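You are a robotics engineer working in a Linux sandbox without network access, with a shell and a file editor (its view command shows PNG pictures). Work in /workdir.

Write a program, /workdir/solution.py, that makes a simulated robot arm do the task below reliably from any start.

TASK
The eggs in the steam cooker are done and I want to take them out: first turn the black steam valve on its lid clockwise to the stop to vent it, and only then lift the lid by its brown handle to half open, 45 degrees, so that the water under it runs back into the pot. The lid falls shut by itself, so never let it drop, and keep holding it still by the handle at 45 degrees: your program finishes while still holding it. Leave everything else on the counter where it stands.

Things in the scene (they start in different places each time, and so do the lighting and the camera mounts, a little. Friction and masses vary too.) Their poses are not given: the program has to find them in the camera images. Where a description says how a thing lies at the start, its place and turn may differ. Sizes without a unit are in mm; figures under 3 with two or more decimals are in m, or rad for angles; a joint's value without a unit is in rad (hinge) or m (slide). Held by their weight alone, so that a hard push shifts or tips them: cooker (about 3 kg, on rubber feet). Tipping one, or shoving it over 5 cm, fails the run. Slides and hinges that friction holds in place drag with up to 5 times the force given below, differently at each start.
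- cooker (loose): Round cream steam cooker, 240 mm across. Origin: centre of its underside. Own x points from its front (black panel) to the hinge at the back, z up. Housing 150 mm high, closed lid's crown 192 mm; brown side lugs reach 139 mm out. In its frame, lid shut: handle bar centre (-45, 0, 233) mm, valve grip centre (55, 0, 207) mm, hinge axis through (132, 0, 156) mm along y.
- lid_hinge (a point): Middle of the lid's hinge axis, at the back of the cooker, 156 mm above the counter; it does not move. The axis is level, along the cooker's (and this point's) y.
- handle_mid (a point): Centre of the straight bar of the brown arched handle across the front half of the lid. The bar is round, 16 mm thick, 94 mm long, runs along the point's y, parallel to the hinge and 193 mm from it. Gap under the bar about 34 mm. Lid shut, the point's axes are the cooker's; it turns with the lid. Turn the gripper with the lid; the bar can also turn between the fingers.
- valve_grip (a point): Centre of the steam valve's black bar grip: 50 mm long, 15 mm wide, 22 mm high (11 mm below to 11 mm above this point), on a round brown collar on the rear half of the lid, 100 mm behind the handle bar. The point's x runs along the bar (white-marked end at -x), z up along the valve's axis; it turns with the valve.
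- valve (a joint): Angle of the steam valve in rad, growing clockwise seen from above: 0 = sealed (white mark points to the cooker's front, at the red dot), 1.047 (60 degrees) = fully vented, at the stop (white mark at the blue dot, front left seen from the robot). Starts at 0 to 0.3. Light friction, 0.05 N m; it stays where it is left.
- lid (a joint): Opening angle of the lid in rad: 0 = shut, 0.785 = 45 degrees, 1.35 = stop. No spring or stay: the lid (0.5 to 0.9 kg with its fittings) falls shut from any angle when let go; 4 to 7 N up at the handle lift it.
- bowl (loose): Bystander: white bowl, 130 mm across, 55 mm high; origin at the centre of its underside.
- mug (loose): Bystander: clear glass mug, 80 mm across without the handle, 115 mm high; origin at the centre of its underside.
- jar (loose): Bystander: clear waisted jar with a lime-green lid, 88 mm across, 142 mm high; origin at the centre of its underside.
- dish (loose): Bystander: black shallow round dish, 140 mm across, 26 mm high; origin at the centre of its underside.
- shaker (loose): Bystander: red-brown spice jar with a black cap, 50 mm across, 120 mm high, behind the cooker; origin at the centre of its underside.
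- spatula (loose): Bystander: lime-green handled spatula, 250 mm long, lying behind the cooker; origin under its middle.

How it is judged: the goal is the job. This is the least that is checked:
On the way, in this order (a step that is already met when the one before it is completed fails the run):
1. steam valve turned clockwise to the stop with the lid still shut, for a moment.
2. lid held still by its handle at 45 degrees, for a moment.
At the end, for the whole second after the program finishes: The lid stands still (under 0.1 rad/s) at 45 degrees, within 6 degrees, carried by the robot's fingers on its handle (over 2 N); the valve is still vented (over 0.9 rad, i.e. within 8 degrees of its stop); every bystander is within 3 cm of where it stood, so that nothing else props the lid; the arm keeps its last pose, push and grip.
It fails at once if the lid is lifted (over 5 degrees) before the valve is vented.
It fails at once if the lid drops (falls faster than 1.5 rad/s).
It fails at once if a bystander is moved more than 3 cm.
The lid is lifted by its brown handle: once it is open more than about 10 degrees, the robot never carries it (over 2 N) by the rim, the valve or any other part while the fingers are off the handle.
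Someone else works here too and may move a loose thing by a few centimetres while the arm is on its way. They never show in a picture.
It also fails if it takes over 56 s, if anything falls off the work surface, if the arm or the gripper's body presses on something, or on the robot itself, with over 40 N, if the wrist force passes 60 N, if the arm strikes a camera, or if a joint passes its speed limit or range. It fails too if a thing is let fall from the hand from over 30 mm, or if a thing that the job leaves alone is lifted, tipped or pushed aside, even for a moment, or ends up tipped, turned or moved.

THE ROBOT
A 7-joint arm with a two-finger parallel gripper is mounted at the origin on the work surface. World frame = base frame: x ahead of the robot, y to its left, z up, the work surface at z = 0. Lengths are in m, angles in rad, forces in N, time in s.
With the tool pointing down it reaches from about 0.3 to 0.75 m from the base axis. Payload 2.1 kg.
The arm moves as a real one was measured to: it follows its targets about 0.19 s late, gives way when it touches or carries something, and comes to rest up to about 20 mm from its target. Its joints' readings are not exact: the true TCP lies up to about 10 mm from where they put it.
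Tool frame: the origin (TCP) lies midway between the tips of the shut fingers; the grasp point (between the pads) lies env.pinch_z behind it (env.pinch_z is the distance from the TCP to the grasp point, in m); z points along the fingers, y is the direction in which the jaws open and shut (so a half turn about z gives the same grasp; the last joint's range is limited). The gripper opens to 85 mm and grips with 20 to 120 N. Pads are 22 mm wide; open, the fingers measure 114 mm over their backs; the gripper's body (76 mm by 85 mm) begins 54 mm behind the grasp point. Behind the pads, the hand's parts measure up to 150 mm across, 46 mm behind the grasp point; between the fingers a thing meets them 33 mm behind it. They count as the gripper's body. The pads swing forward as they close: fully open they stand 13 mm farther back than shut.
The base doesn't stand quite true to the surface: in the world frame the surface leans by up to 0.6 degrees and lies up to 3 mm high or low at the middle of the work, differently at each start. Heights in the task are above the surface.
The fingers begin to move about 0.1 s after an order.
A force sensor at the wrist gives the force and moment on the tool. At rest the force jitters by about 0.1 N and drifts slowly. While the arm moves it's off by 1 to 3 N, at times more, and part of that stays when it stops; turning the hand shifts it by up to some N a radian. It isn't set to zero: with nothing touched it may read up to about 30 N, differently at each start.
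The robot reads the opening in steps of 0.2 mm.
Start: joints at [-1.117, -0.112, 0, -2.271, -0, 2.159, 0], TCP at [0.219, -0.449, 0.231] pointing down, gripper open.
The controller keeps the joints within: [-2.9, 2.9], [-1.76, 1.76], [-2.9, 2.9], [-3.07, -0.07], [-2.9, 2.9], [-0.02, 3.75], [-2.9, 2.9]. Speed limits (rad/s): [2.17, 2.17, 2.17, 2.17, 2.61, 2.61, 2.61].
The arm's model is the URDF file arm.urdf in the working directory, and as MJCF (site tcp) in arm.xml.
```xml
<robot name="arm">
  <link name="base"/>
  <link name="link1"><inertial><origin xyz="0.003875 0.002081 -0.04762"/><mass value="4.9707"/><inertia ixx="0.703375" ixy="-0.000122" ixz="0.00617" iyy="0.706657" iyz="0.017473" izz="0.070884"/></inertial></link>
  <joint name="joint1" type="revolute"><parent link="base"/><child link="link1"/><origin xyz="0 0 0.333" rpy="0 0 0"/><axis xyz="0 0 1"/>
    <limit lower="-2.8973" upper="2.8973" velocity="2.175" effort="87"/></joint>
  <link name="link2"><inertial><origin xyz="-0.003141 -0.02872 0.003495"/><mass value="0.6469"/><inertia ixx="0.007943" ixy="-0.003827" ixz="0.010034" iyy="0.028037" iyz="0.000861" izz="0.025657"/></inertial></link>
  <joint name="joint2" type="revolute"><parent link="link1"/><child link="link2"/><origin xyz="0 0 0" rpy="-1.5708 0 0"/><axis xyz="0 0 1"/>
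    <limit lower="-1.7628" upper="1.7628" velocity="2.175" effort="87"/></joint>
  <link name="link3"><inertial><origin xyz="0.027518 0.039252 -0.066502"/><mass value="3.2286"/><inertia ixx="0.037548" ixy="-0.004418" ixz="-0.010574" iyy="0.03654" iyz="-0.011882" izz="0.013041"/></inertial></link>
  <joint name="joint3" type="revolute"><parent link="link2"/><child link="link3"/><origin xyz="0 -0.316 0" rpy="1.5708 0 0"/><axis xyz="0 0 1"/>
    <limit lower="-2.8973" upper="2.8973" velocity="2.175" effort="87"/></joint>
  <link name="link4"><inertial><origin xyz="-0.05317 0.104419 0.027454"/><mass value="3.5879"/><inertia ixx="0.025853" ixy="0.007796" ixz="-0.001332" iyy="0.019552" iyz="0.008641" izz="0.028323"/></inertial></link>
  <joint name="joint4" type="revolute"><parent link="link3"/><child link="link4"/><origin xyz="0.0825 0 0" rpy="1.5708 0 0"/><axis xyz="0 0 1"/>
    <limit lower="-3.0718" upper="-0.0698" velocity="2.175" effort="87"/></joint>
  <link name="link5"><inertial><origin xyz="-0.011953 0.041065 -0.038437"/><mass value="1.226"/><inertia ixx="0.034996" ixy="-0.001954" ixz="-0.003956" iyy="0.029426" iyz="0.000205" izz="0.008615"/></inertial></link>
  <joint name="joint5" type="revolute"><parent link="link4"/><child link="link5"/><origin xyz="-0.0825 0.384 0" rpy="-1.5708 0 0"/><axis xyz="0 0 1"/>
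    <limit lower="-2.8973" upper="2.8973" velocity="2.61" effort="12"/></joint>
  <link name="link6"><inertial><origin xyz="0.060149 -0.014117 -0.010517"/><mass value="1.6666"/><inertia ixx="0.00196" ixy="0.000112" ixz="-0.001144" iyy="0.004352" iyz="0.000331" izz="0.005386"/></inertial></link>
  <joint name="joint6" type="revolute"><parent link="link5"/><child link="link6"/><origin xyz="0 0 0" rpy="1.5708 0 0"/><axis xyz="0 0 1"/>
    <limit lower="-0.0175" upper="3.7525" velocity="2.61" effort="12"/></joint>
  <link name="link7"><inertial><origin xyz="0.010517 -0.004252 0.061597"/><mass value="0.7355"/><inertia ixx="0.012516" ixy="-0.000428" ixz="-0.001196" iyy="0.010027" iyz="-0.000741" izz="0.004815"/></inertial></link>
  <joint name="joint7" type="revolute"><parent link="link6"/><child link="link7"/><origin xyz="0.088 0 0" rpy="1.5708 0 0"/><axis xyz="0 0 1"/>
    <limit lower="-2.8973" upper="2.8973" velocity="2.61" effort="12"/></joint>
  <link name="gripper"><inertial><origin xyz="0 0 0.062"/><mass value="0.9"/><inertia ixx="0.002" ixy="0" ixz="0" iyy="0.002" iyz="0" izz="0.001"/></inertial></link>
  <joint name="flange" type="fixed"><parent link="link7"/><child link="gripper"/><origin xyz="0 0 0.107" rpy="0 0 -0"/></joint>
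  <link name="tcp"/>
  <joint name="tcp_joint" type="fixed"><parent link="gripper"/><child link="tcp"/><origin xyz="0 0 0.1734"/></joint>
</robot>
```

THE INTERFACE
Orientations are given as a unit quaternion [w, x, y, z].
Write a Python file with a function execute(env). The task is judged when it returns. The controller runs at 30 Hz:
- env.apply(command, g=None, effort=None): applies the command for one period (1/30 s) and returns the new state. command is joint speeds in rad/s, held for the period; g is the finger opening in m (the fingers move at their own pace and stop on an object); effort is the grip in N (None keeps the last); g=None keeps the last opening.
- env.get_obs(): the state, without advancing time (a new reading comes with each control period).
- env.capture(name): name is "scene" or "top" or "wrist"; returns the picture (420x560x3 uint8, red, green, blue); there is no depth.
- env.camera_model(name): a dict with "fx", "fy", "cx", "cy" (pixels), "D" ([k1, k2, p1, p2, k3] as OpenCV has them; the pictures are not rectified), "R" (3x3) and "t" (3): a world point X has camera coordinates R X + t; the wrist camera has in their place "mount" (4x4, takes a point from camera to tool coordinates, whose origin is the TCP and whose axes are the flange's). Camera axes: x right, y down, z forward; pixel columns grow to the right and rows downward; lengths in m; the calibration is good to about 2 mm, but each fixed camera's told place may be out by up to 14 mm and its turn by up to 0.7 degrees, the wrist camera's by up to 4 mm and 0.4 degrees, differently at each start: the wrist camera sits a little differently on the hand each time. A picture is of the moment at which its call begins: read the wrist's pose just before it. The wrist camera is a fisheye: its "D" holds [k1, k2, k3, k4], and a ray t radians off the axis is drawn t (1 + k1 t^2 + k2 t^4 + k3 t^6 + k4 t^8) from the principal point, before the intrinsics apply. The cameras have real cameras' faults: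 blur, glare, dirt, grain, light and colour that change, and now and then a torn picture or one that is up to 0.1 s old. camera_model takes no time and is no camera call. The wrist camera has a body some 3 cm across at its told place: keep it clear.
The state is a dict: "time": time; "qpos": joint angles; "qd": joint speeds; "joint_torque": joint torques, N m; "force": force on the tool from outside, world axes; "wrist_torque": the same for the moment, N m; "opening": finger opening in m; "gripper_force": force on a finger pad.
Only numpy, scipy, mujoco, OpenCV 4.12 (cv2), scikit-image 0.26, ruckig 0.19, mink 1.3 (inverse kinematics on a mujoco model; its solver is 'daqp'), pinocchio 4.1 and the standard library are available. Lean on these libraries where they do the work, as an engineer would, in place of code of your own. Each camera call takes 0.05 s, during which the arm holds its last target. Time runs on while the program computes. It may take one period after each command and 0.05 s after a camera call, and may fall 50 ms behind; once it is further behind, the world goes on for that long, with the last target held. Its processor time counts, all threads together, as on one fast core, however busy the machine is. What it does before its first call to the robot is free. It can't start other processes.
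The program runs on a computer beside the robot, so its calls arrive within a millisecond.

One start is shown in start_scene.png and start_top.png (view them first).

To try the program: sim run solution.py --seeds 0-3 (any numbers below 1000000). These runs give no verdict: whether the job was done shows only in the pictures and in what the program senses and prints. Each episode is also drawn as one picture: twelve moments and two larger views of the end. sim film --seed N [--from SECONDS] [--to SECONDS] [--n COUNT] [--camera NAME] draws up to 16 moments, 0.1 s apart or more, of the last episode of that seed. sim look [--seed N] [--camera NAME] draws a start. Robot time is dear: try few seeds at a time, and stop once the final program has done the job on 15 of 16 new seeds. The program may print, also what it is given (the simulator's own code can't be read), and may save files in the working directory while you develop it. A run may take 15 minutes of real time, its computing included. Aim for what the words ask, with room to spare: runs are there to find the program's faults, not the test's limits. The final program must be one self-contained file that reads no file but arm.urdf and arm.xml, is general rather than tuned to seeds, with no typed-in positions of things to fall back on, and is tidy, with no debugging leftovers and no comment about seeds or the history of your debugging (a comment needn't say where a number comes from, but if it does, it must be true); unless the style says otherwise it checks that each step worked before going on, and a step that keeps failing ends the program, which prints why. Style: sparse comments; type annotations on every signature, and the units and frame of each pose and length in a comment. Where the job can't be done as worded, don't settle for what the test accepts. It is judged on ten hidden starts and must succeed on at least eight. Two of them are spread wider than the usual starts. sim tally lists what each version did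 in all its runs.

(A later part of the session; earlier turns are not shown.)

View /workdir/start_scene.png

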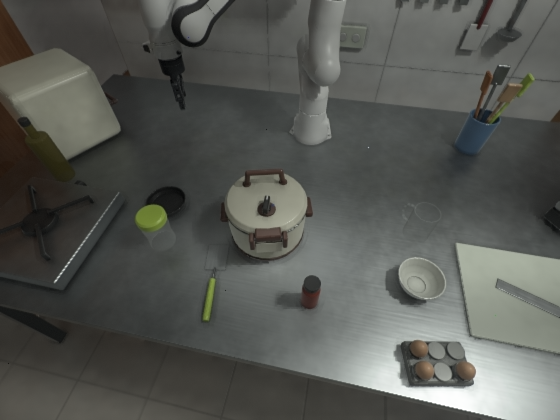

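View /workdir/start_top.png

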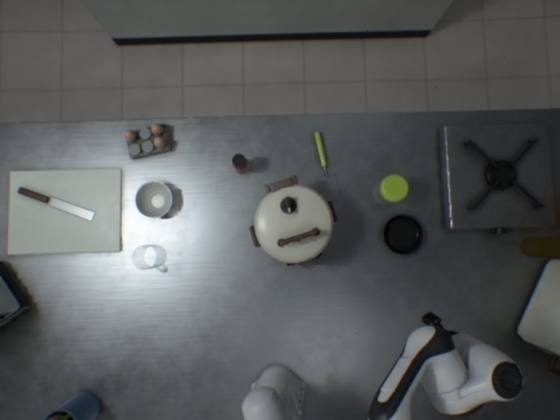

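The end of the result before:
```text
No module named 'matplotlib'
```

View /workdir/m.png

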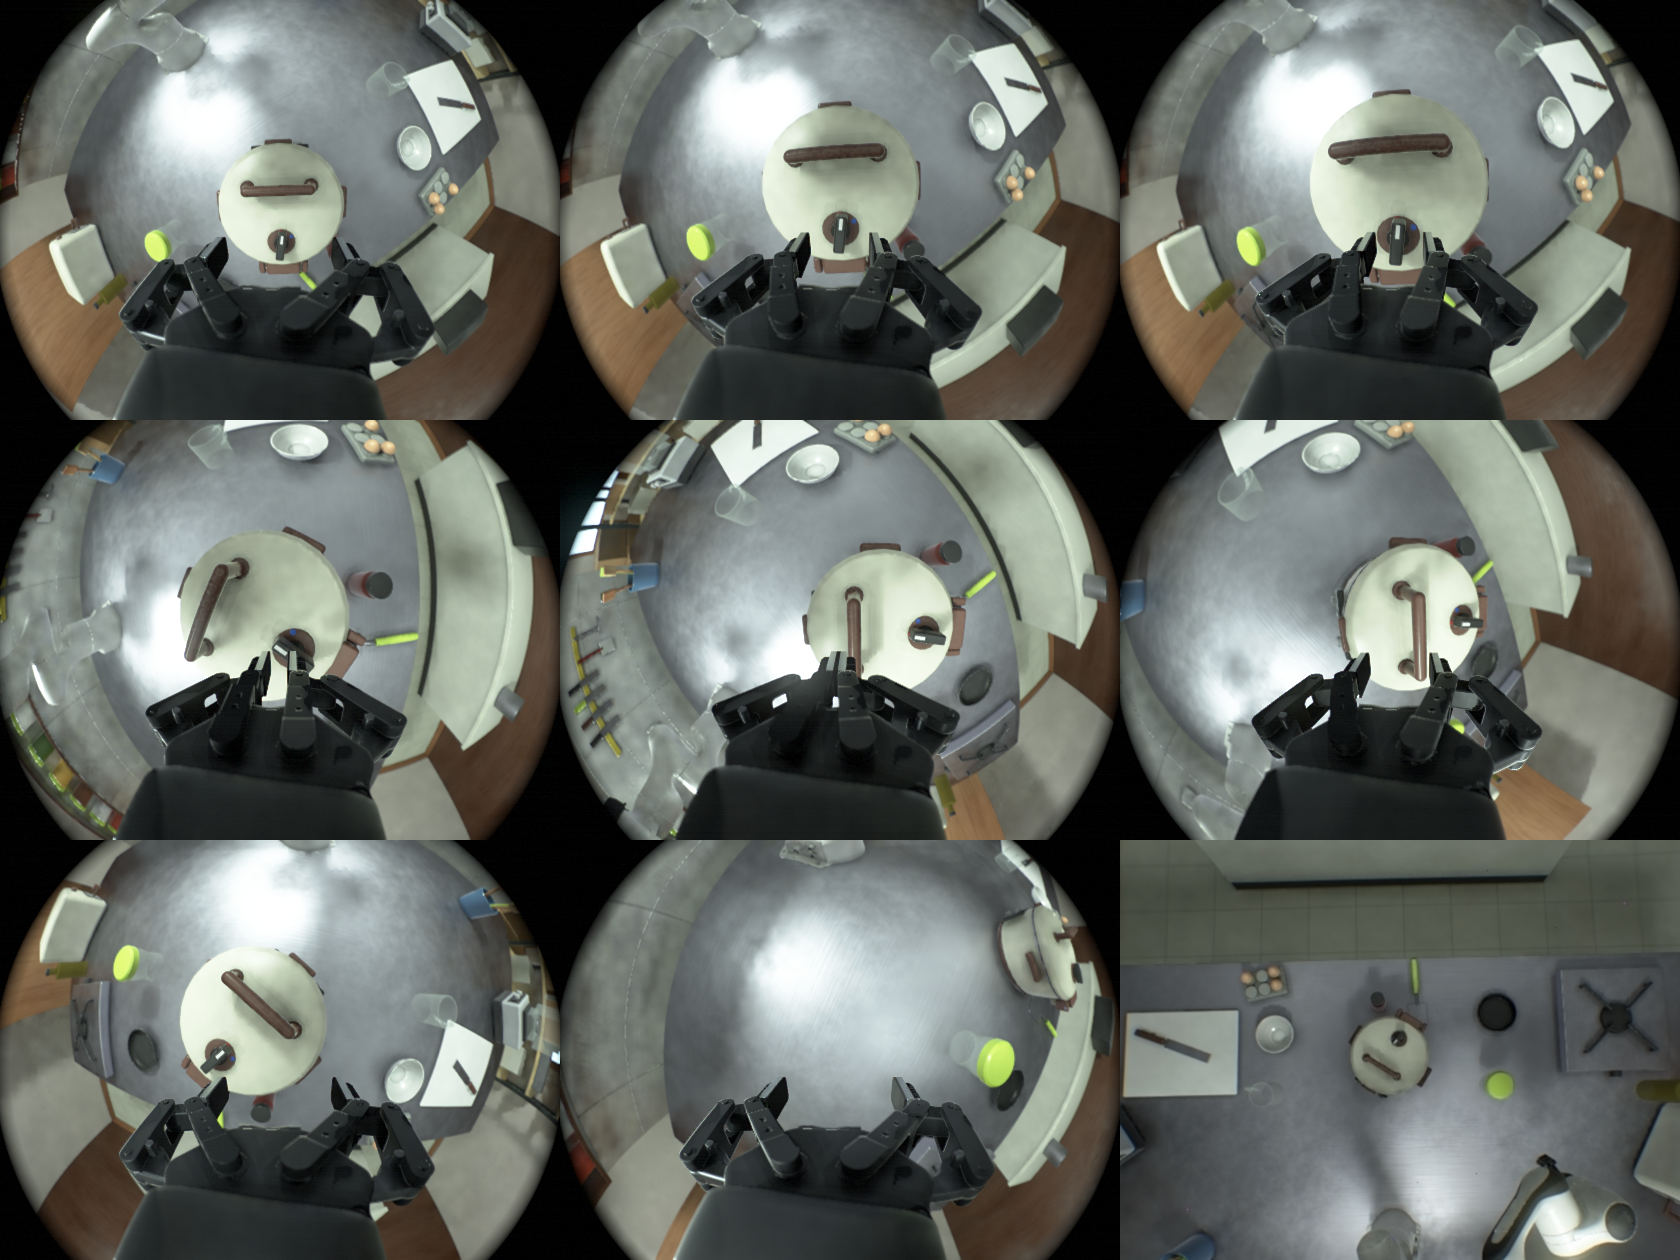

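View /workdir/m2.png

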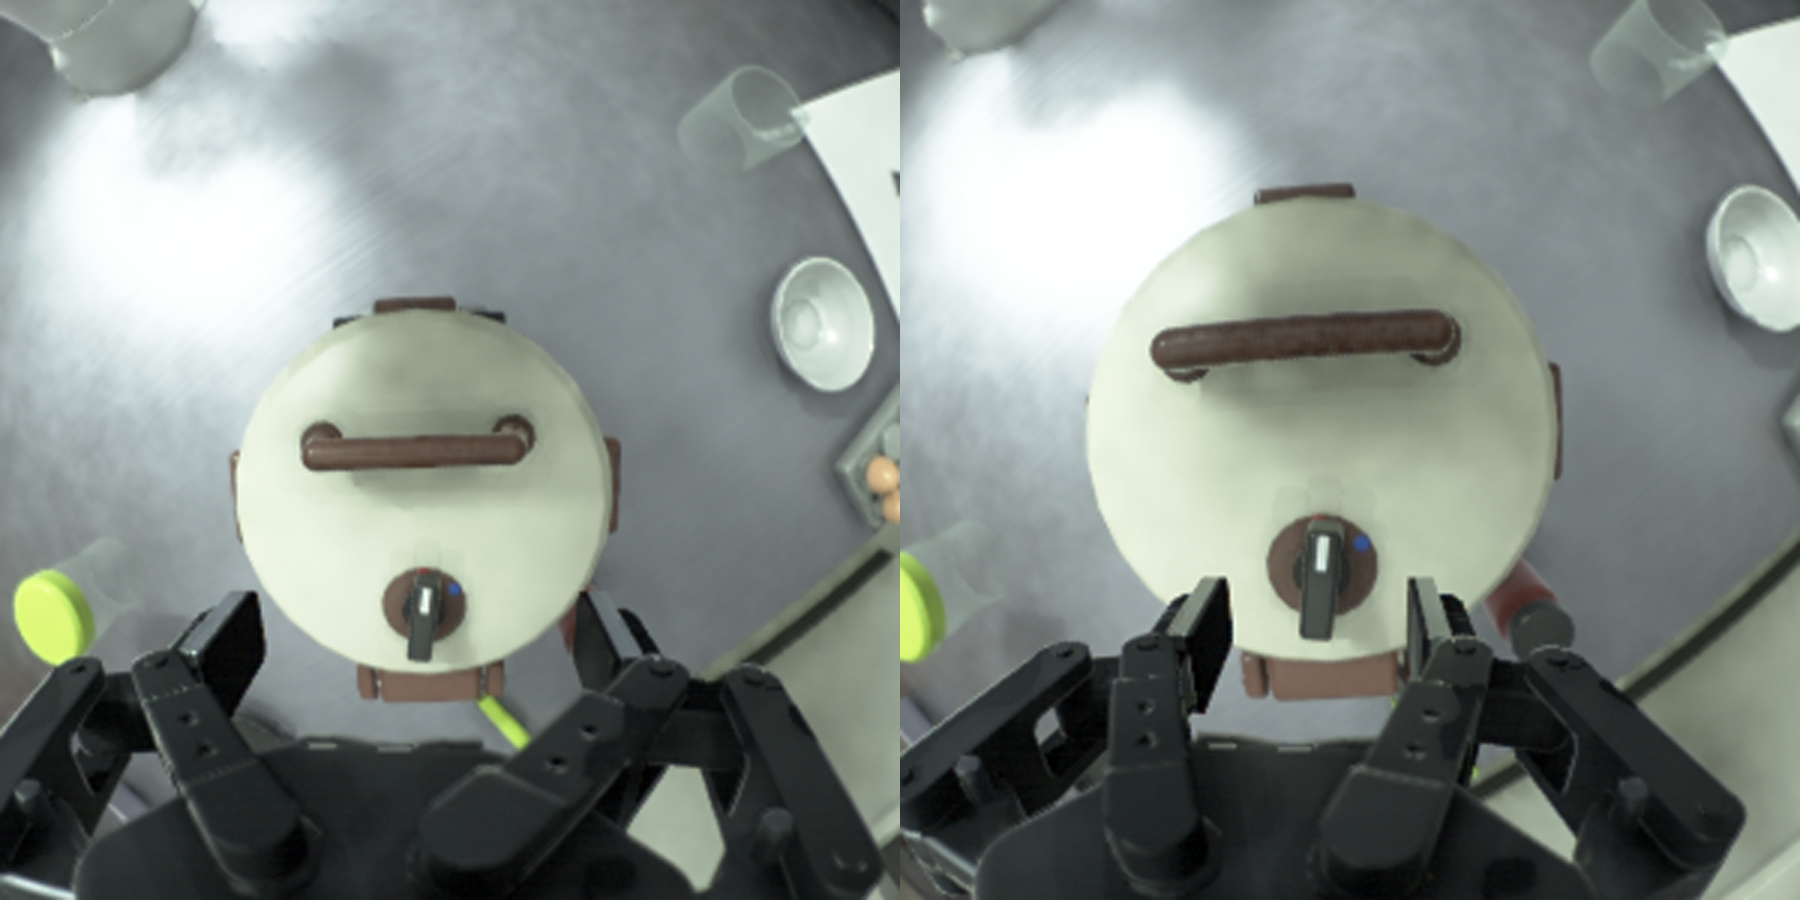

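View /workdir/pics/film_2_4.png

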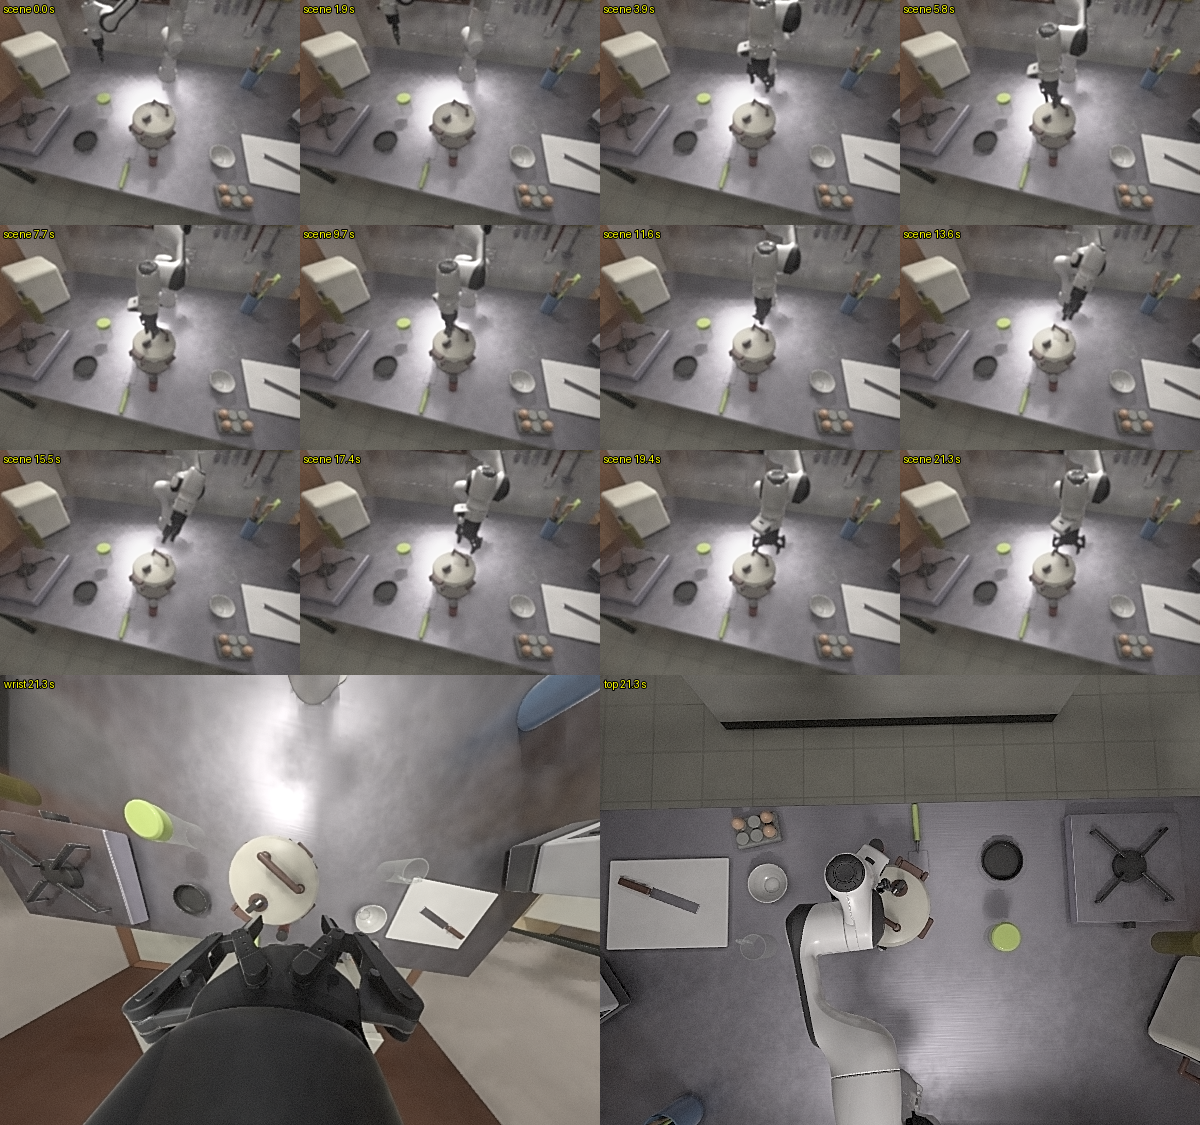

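```bash
cd /workdir; cat > an.py <<'E'
import cv2,numpy as np,pickle
np.set_printoptions(precision=4,suppress=True,linewidth=160)
d=pickle.load(open('data/e_578.pkl','rb'))
qt=np.array([l[0] for l in d['log']]);q=np.array([l[1]['qpos'] for l in d['log']])
W=np.full((7*170,1400,3),255,np.uint8)
for j in range(7):
    v=np.gradient(qt[:,j])*30
    e=np.roll(qt[:,j],5)-q[:,j]
    for y,c in ((v*150,(200,0,0)),(e*1500,(0,0,255)),(0*v,(0,0,0))):
        cv2.polylines(W,[np.c_[np.arange(len(v))*1400/len(v),85+170*j-np.clip(y,-84,84)].astype(np.int32)],False,c)
cv2.imwrite('m.png',W)
o=[cv2.resize(d['shots'][i]['img'][y:y+190,x:x+190,::-1],None,fx=4,fy=4,interpolation=cv2.INTER_CUBIC) for i,x,y in ((2,185,95),(3,170,100),(5,205,110),(6,160,95))]
cv2.imwrite('m2.png',np.vstack([np.hstack(o[:2]),np.hstack(o[2:])]))
print(np.array([l[1]['wrist_torque'] for l in d['log']])[::25])
print(np.array([l[1]['force'] for l in d['log']])[::15].T.round(1))
print([s['op'] for s in d['shots']])
E
python an.py
```

View /workdir/m.png

View /workdir/m2.png

```text
[[-0.0406  0.2137  0.0686]
 [-0.0414  0.2027  0.0445]
 [-0.0179  0.239   0.0543]
 [-0.2273  0.294   0.0492]
 [ 0.1932  0.1779  0.0243]
 [-0.0517  0.1991  0.0022]
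 [-0.0974  0.1308  0.0167]
 [-0.0802  0.1573  0.0094]
 [-0.0591  0.1613  0.0147]
 [-0.065   0.1388  0.0136]
 [-0.0704  0.1613  0.0304]
 [-0.0159  0.1367  0.0684]
 [ 0.0083  0.142   0.0732]
 [-0.0446  0.0575  0.0956]
 [-0.0089  0.1015  0.0795]
 [ 0.0701  0.1227  0.0832]
 [ 0.5587  0.8544  0.0127]
 [ 0.5518  0.8265  0.0172]
 [ 0.5619  0.865   0.0094]
 [ 0.4938  0.7604 -0.0072]
 [ 0.3013  0.4983 -0.0173]
 [ 0.0476  0.2947 -0.0306]
 [-0.0459  0.2007 -0.0623]
 [-0.0671  0.1954 -0.0475]]
[[-7.8 -8.7 -7.3 -7.6 -8.2 -9.5 -4.4 -7.3 -7.3 -7.2 -7.2 -7.2 -7.5 -7.3 -7.  -7.2 -7.4 -6.9 -8.1 -8.5 -7.8 -7.4 -6.3 -7.9 -7.5 -6.4 -9.2 -7.5 -7.6 -7.4 -7.9
  -9.3 -8.  -6.6 -7.8 -7.2 -7.6 -7.  -7. ]
 [-0.7  0.1 -0.2 -0.8 -1.  -2.8  2.  -0.7 -0.6 -0.9 -0.4 -0.7 -0.8 -0.4 -0.8 -0.6 -0.4  0.4  0.2 -0.6  0.1 -0.2  1.7 -0.4  0.1 -0.   1.   0.3  0.2 -0.2 -0.5
  -0.6 -2.3  0.3 -0.4 -1.4 -1.3 -1.1 -0.7]
 [-2.3 -3.8 -1.2 -2.2 -2.4 -1.1 -3.6 -2.1 -2.3 -1.1 -2.7 -2.1 -2.5 -2.  -2.6 -2.5 -2.6 -2.1 -2.3 -2.2 -2.2 -2.3 -3.  -1.5 -2.3 -1.6 -2.9 -2.6 -2.5 -2.7 -2.9
  -3.5 -2.3 -1.7 -2.  -1.4 -2.2 -2.3 -2.4]]
[0.085332, 0.050076, 0.039936, 0.014976, 0.0, 0.050076, 0.08502]
```

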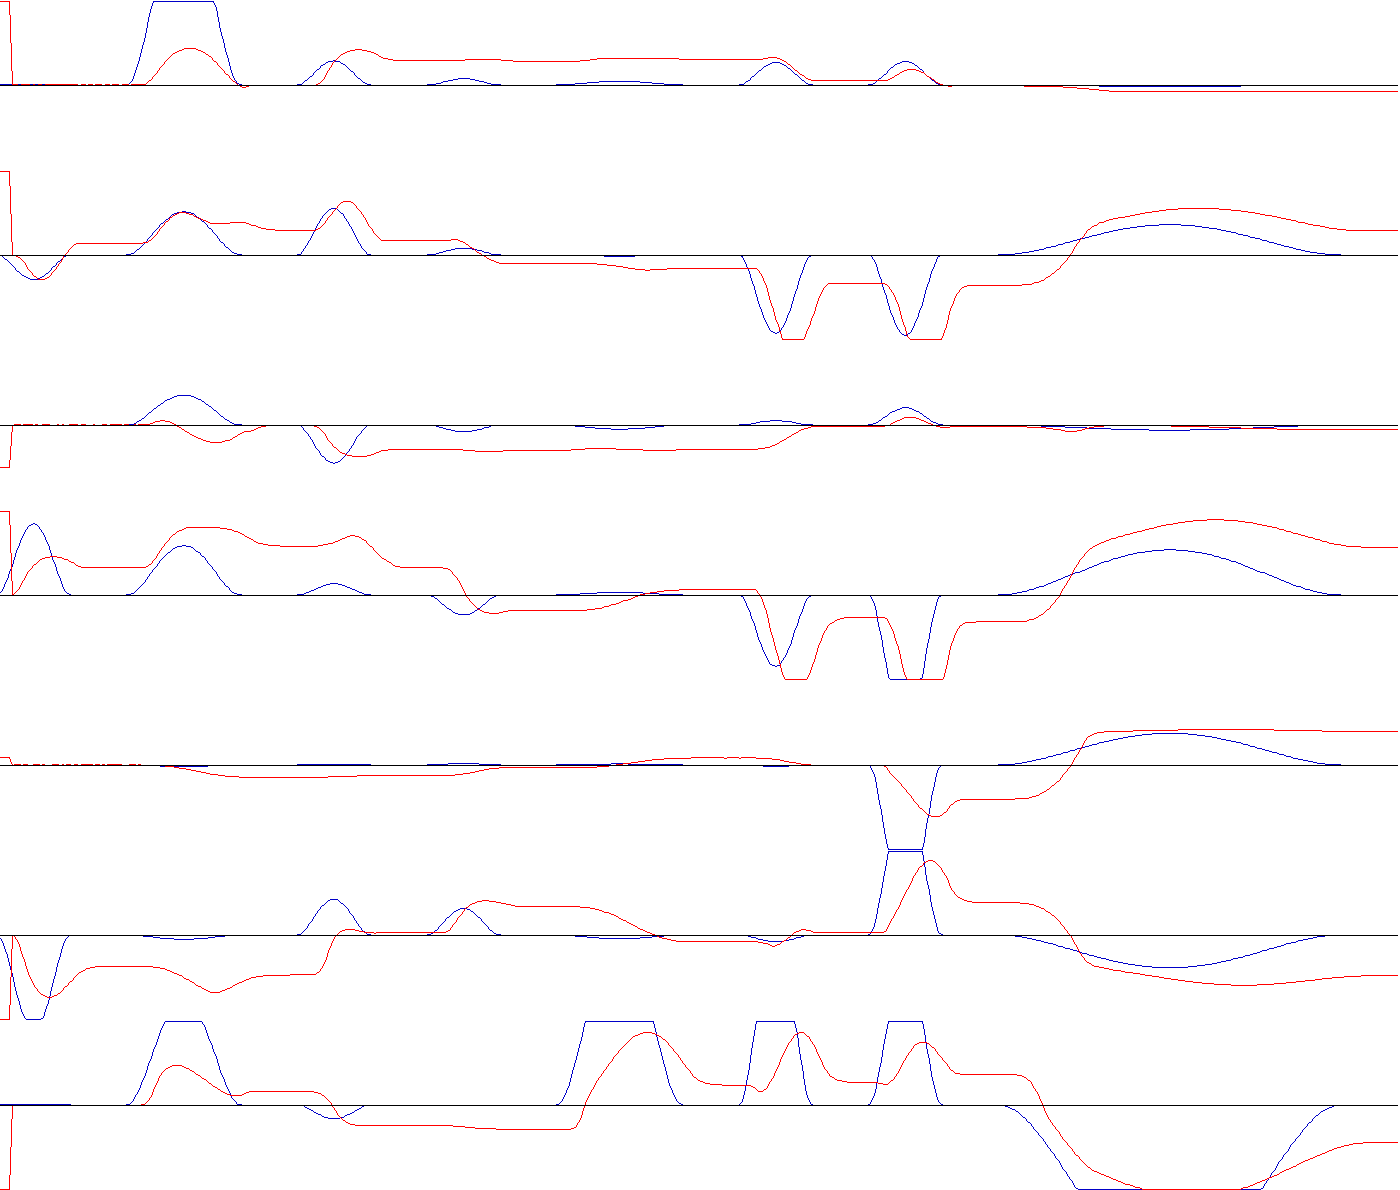

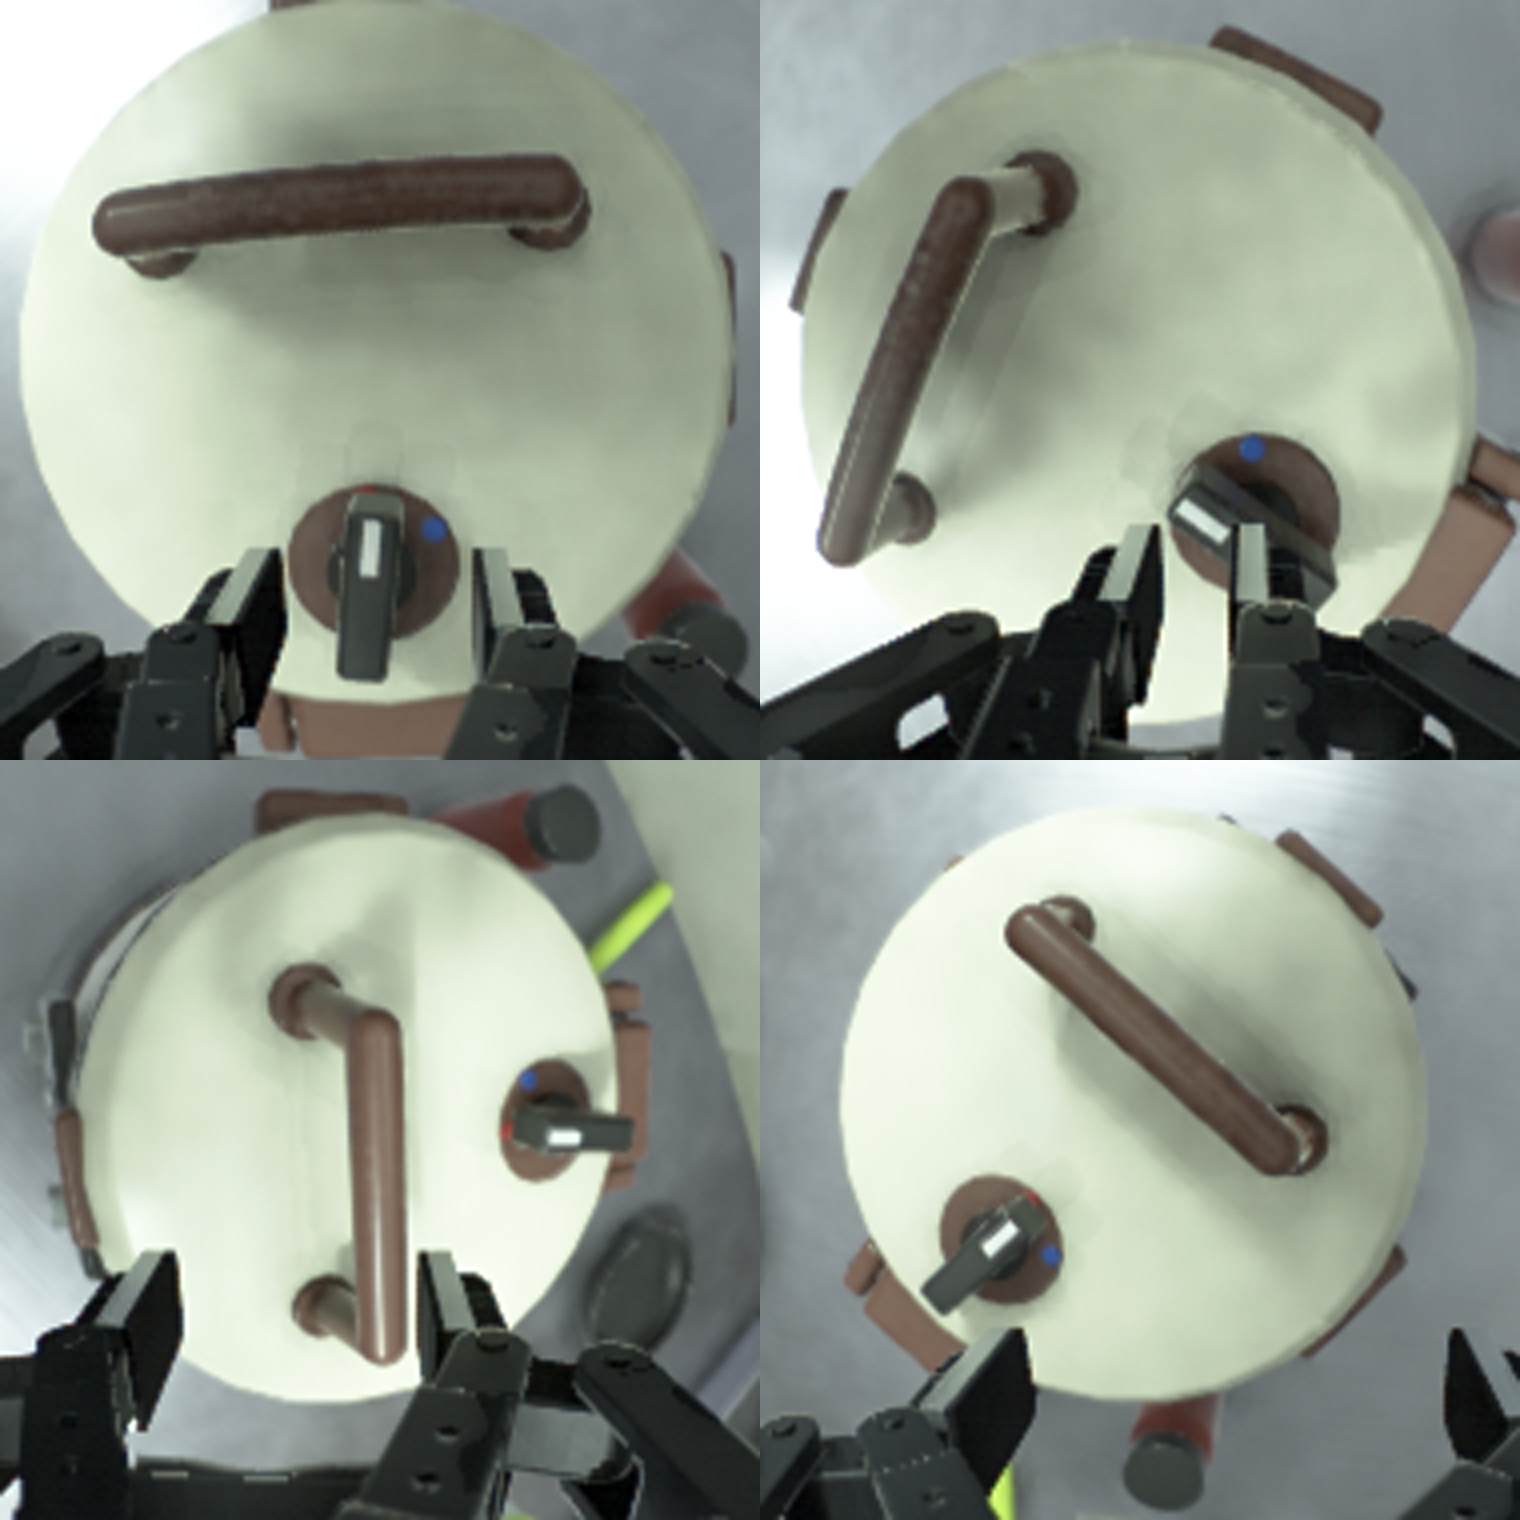

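```bash
cd /workdir; cat > vis.py <<'E'
from __future__ import annotations
from dataclasses import dataclass
import cv2, numpy as np
from scipy.optimize import least_squares
from scipy.spatial.transform import Rotation
Array=np.ndarray
HANDLE=np.array([-0.045,0,0.233]);VALVE=np.array([0.055,0,0.207])
G=dict(L=0.047,R=0.028,Z=0.194,r=0.008)
PLAN_Z=0.21
def rot(a,t): return Rotation.from_euler(a,t).as_matrix()
def ring(r):
    a=np.linspace(0,2*np.pi,32,endpoint=False);return r*np.c_[np.cos(a),np.sin(a),0*a]
def box(lo,hi): return np.array(np.meshgrid(*zip(lo,hi))).reshape(3,-1).T
def parts(valve):
    ball=np.vstack([ring(G['r'])@rot('x',a) for a in np.linspace(0,np.pi,16,endpoint=False)])
    bar=np.vstack([ball+HANDLE+[0,s*G['L'],0] for s in (-1,1)])
    collar=np.vstack([ring(G['R'])+[VALVE[0],0,z] for z in (G['Z']-.004,G['Z'])])
    grip=box((-.025,-.0075,-.011),(.025,.0075,.011))@rot('z',valve)+VALVE
    legs=[np.vstack([ring(.013)+[HANDLE[0],s*.058,.188],ring(.006)+HANDLE+[0,s*.049,0]]) for s in (-1,1)]
    return [bar,collar,grip,*legs]
def place(p,X): return X@rot('z',p[3]).T+p[:3]
class View:
    def __init__(s,cam,img,tool=None):
        s.K=np.array([[cam['fx'],0,cam['cx']],[0,cam['fy'],cam['cy']],[0,0,1]]);s.D=np.array(cam['D'],float);s.fish=tool is not None
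        if s.fish: T=tool@cam['mount'];s.R=T[:3,:3].T;s.eye=T[:3,3]
        else: s.R=cam['R'];s.eye=-cam['R'].T@cam['t']
        s.grey=cv2.cvtColor(img,cv2.COLOR_RGB2GRAY).astype(np.float32);s.img=img
    def pix(s,X):
        c=((X-s.eye)@s.R.T).reshape(-1,1,3);z=np.zeros(3)
        n=c[...,:2]/np.maximum(c[...,2:],1e-3)
        uv=cv2.fisheye.distortPoints(n,s.K,s.D) if s.fish else cv2.projectPoints(c,z,z,s.K,s.D)[0]
        return uv.reshape(*X.shape[:-1],2).astype(np.float32)
    def plan(s,X):
        return s.eye[:2]+(X[:,:2]-s.eye[:2])*(PLAN_Z-s.eye[2])/(X[:,2:]-s.eye[2])
    def sample(s,P,im=None):
        X=np.concatenate([P,np.full_like(P[...,:1],PLAN_Z)],-1)
        return cv2.remap(s.grey if im is None else im,s.pix(X),None,cv2.INTER_LINEAR)
def outline(v,p):
    ps=parts(p[4]);fl=[v.plan(place(p,x)).astype(np.float32) for x in ps]
    idx=[cv2.convexHull(f,returnPoints=False)[:,0] for f in fl]
    out=[]
    for k in range(3):
        i=np.r_[idx[k],idx[k][0]];f=fl[k][i];s=np.r_[0,np.cumsum(np.linalg.norm(np.diff(f,axis=0),axis=1))]
        for t in np.arange(0,s[-1],.002):
            j=np.searchsorted(s,t,'right')-1;w=(t-s[j])/(s[j+1]-s[j]);X=ps[k][i[j]]*(1-w)+ps[k][i[j+1]]*w
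            d=(f[j+1]-f[j])/(s[j+1]-s[j]);n=np.array([d[1],-d[0]]);o=f[j]*(1-w)+f[j+1]*w+.0015*n
            if all(cv2.pointPolygonTest(fl[m][idx[m]],tuple(map(float,o)),True)<-.001 for m in range(len(ps)) if m!=k): out.append([*X,*n,k])
    out=np.array(out);return out[:,:3],out[:,3:5],out[:,5]
def edges(v,p,reach):
    X,n,k=outline(v,p);P=v.plan(place(p,X));t=np.arange(-reach,reach+1e-9,.00025)
    g=v.sample(P[:,None]+t[None,:,None]*n[:,None]);g=cv2.GaussianBlur(g,(13,1),2.)
    d=np.gradient(g,axis=1);j=d.argmax(1);st=d.max(1)/.25/g.max(1).clip(1)
    ok=(st>.1)&(j>0)&(j<len(t)-1)
    return X,n,P+t[j,None]*n,ok,k
def refine(v,p):
    p=p.copy()
    for reach in (.008,.005,.003,.003):
        X,n,P,ok,k=edges(v,p,reach)
        f=lambda a:1e3*((v.plan(place(a,X))-P)*n).sum(1)
        r=least_squares(lambda a:f(a)[ok],p[:4],loss='cauchy',f_scale=reach*150,x_scale=[1,1,1,10]);p[:4]=r.x
    e=f(p);good=ok&(abs(e)<1)
    return p,[good[k==i].mean().round(2) for i in (0,1)],np.sqrt((e[good]**2).mean())
def valve_angle(v,p):
    L=box((0,0,0),(1,1,1))
    x,y=np.meshgrid(np.arange(-.024,.0245,.001),np.arange(-.006,.0065,.001))
    L=np.c_[x.ravel(),y.ravel(),np.full(x.size,.011)];w=((L[:,0]>-.022)&(L[:,0]<-.006)&(abs(L[:,1])<.0025)).astype(float)
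    A=np.arange(-.3,1.4,.01)
    g=v.sample(np.array([v.plan(place(p,L@rot('z',a)+VALVE)) for a in A]))
    c=np.array([np.corrcoef(r,w)[0,1] for r in g]);return A[c.argmax()],c.max()
def draw(v,p):
    a=np.arange(-.11,.11,.0004);P=np.stack(np.meshgrid(a,a,indexing='ij'),-1)+p[:2]
    im=v.sample(P,v.img)[...,::-1].copy()
    X,n,k=outline(v,p)
    ex=np.vstack([parts(p[4])[2],*parts(p[4])[3:]])
    for Y,c in ((X,(0,0,255)),(ex,(255,0,0))):
      for q in v.plan(place(p,Y)): cv2.circle(im,tuple(((q-p[:2]+.11)/.0004).round().astype(int)[::-1].tolist()),1,c,-1)
    return im
E
cat > an.py <<'E'
from vis import *
import pickle,time
np.set_printoptions(precision=4,suppress=True,linewidth=160)
d=pickle.load(open('data/e_578.pkl','rb'));o=[]
V=[View(d['cams']['wrist'],s['img'],s['T']) for s in d['shots']]
p=np.array([*d['c'][1:3],0,d['c'][3],.1])
for i in range(3):p=refine(V[0],p)[0]
for v in V:
    t=time.time();q,a,b=refine(v,p);va=valve_angle(v,q);print(q,a,b,va,time.time()-t);q[4]=va[0];o.append(draw(v,q))
cv2.imwrite('m.png',np.vstack([np.hstack(o[:3]),np.hstack([o[3],o[5],o[6]])]))
E
python an.py
```

View /workdir/m.png

```text
[ 0.5995 -0.0728 -0.0357  0.3206  0.1   ] [np.float64(0.03), np.float64(0.89)] 0.3573057574424021 (np.float64(1.0300000000000011), np.float64(0.8357291880440091)) 0.16280746459960938
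[ 0.6017 -0.0876 -0.0291  0.7206  0.1   ] [np.float64(0.0), np.float64(0.9)] 0.3632425750884244 (np.float64(1.3900000000000015), np.float64(0.7783486766425969)) 0.15634775161743164
[ 0.6017 -0.0874 -0.0246  0.751   0.1   ] [np.float64(0.02), np.float64(0.88)] 0.32726707344397166 (np.float64(1.3900000000000015), np.float64(0.7856214059830775)) 0.15777921676635742
[ 0.5917 -0.0833 -0.0139  0.6705  0.1   ] [np.float64(0.11), np.float64(0.6)] 0.46704272002712455 (np.float64(1.3400000000000014), np.float64(0.46274012051228613)) 0.15905451774597168
[ 0.59   -0.0651  0.0008  0.4044  0.1   ] [np.float64(0.45), np.float64(0.46)] 0.3882905471254412 (np.float64(1.1100000000000012), np.float64(0.3788650164574486)) 0.1665949821472168
[ 0.5985 -0.0675  0.0141  0.7886  0.1   ] [np.float64(0.11), np.float64(0.45)] 0.5013850058112429 (np.float64(0.7300000000000009), np.float64(0.4606592136724514)) 0.17890596389770508
[ 0.6057 -0.0841 -0.0278  0.5785  0.1   ] [np.float64(0.0), np.float64(0.9)] 0.3993092850013873 (np.float64(1.2600000000000013), np.float64(0.8350555180761234)) 0.14529156684875488
```

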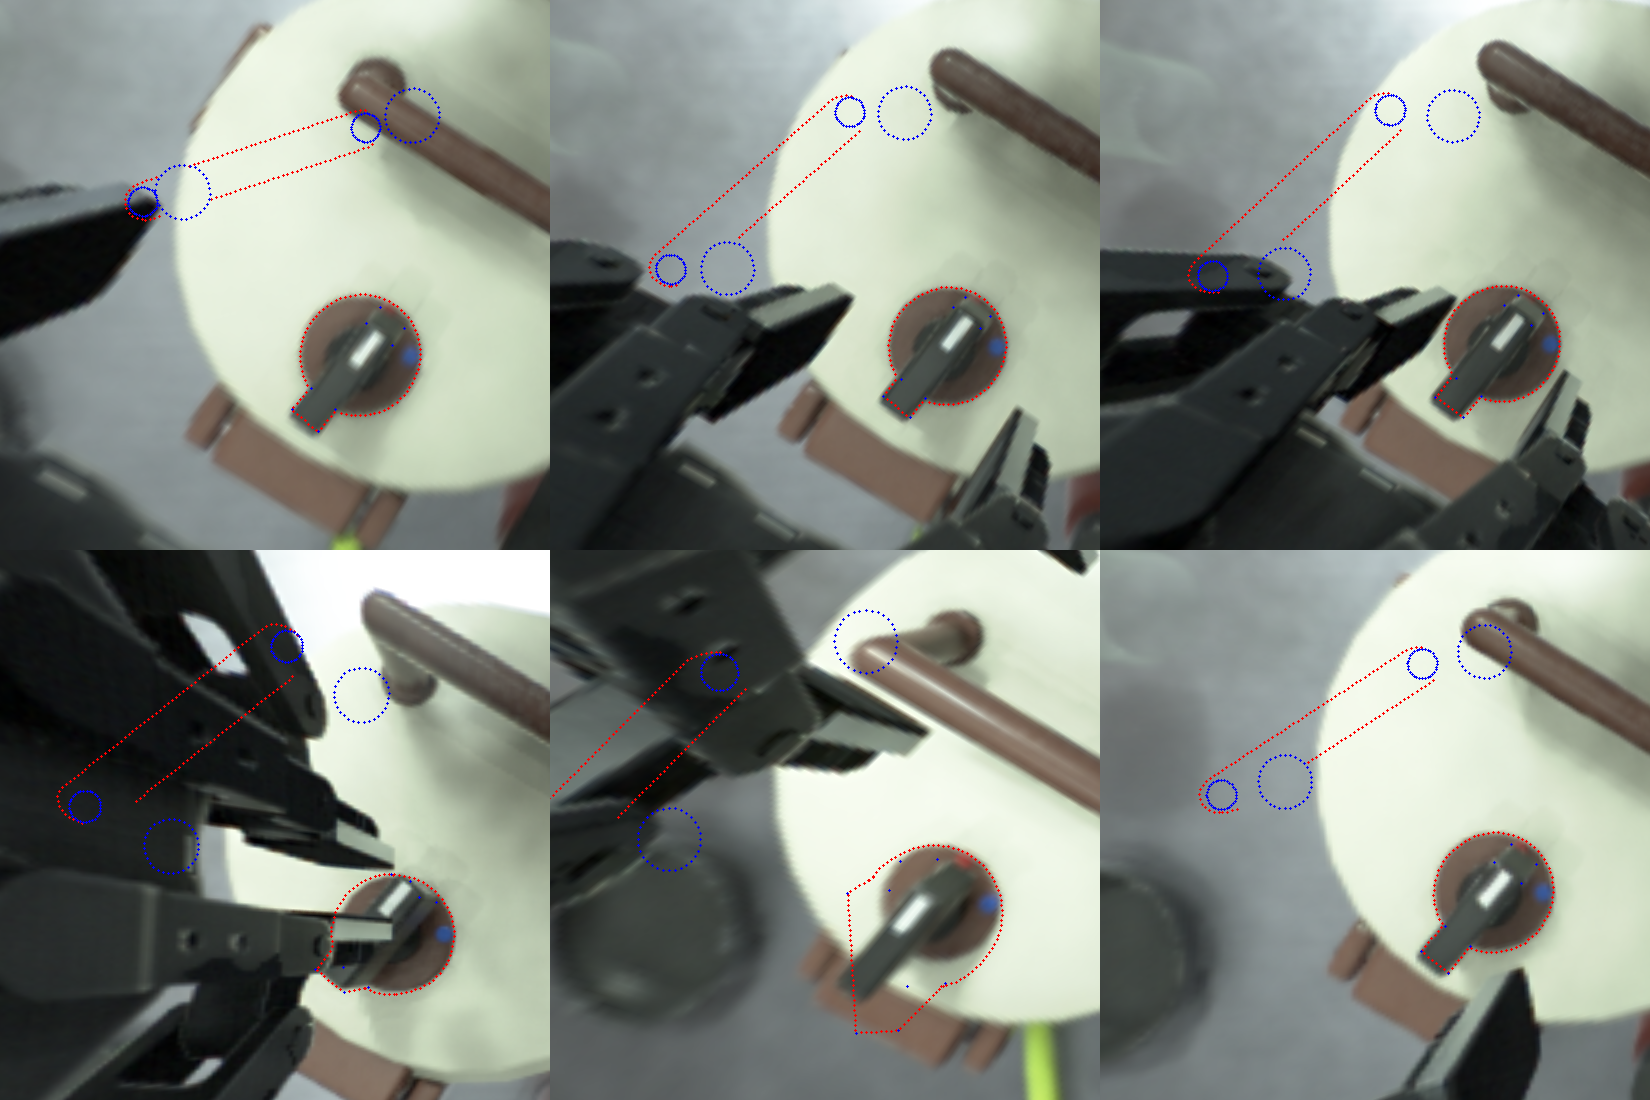

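```bash
cd /workdir; cat >> vis.py <<'E'
def search(v,p,reach,swing,cell):
    half=round(.128/cell);n=half+round(reach/cell)
    c=v.plan(place(p,np.array([[0,0,PLAN_Z]])))[0]
    a=np.arange(-n,n+1)*cell;P=np.stack(np.meshgrid(a,a),-1)+c
    g=np.log(v.sample(P)+10);ps=parts(p[4]);best=(-1,p)
    for yaw in p[3]+np.arange(-swing,swing+1e-9,.06):
        q=np.array([*p[:3],yaw,p[4]]);T=np.full((2*half+1,)*2,.6,np.float32)
        for X,val in ((ring(.12)+[0,0,.165],1.),*((x,0.) for x in ps)):
            f=(v.plan(place(q,X))-c)/cell+half
            cv2.fillConvexPoly(T,cv2.convexHull((f*16).round().astype(np.int32)),val,shift=4)
        r=cv2.matchTemplate(g,cv2.GaussianBlur(T,(0,0),.8),cv2.TM_CCOEFF_NORMED)
        _,s,_,at=cv2.minMaxLoc(r);q[:2]+=(np.array(at)+half-n)*cell
        if s>best[0]:best=(s,q)
    return best
E
cat > an.py <<'E'
from vis import *
import pickle,time
np.set_printoptions(precision=4,suppress=True,linewidth=160)
d=pickle.load(open('data/e_578.pkl','rb'));o=[]
V=[View(d['cams']['wrist'],s['img'],s['T']) for s in d['shots']]
p=np.array([*d['c'][1:3],0,d['c'][3],.1])
for v in V: print(search(v,p,.06,.3,.002))
p=search(V[0],p,.06,.3,.002)[1]
Q=[]
for v in V:
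    t=time.time();q,a,b=refine(v,p);va=valve_angle(v,q);print(q,a,b,va,time.time()-t);q[4]=va[0];o.append(draw(v,q));Q.append(q)
cv2.imwrite('m.png',np.vstack([np.hstack(o[:3]),np.hstack([o[3],o[5],o[6]])]))
E
python an.py
```

View /workdir/m.png

```text
(0.5764828324317932, array([ 0.59 , -0.016,  0.   , -0.52 ,  0.1  ]))
(0.39523494243621826, array([ 0.588, -0.016,  0.   , -0.52 ,  0.1  ]))
(0.3452271819114685, array([ 0.586, -0.016,  0.   , -0.58 ,  0.1  ]))
(0.21563731133937836, array([ 0.588, -0.014,  0.   , -0.64 ,  0.1  ]))
(0.3718623220920563, array([ 0.592, -0.01 ,  0.   , -0.58 ,  0.1  ]))
(0.4622896611690521, array([ 0.594, -0.008,  0.   , -0.52 ,  0.1  ]))
(0.5592638850212097, array([ 0.59 , -0.016,  0.   , -0.52 ,  0.1  ]))
[ 0.5905 -0.0166 -0.0077 -0.544   0.1   ] [np.float64(0.97), np.float64(0.29)] 0.41900245620917537 (np.float64(0.20000000000000046), np.float64(0.79637421190479)) 0.2359766960144043
[ 0.5864 -0.0153 -0.006  -0.5434  0.1   ] [np.float64(0.99), np.float64(0.26)] 0.4551027234968631 (np.float64(0.21000000000000046), np.float64(0.8020751642559056)) 0.17631864547729492
[ 0.5855 -0.0145 -0.0049 -0.5432  0.1   ] [np.float64(1.0), np.float64(0.3)] 0.48578823411604305 (np.float64(0.23000000000000048), np.float64(0.697120947070198)) 0.2796478271484375
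[ 0.5853 -0.0146 -0.0033 -0.5521  0.1   ] [np.float64(0.8), np.float64(0.31)] 0.37654575949664676 (np.float64(0.20000000000000046), np.float64(0.6182974607566764)) 0.17514729499816895
[ 0.5887 -0.0136 -0.0003 -0.5462  0.1   ] [np.float64(0.77), np.float64(0.32)] 0.4244343452694273 (np.float64(0.2700000000000005), np.float64(0.6036383132623434)) 0.16594719886779785
[ 0.5925 -0.0114 -0.0052 -0.521   0.1   ] [np.float64(0.94), np.float64(0.29)] 0.3808341378539974 (np.float64(0.23000000000000048), np.float64(0.6393968681161805)) 0.2017042636871338
[ 0.5911 -0.0159 -0.005  -0.5415  0.1   ] [np.float64(0.99), np.float64(0.32)] 0.3725570429603285 (np.float64(0.22000000000000047), np.float64(0.7147763294004476)) 0.1827840805053711
```

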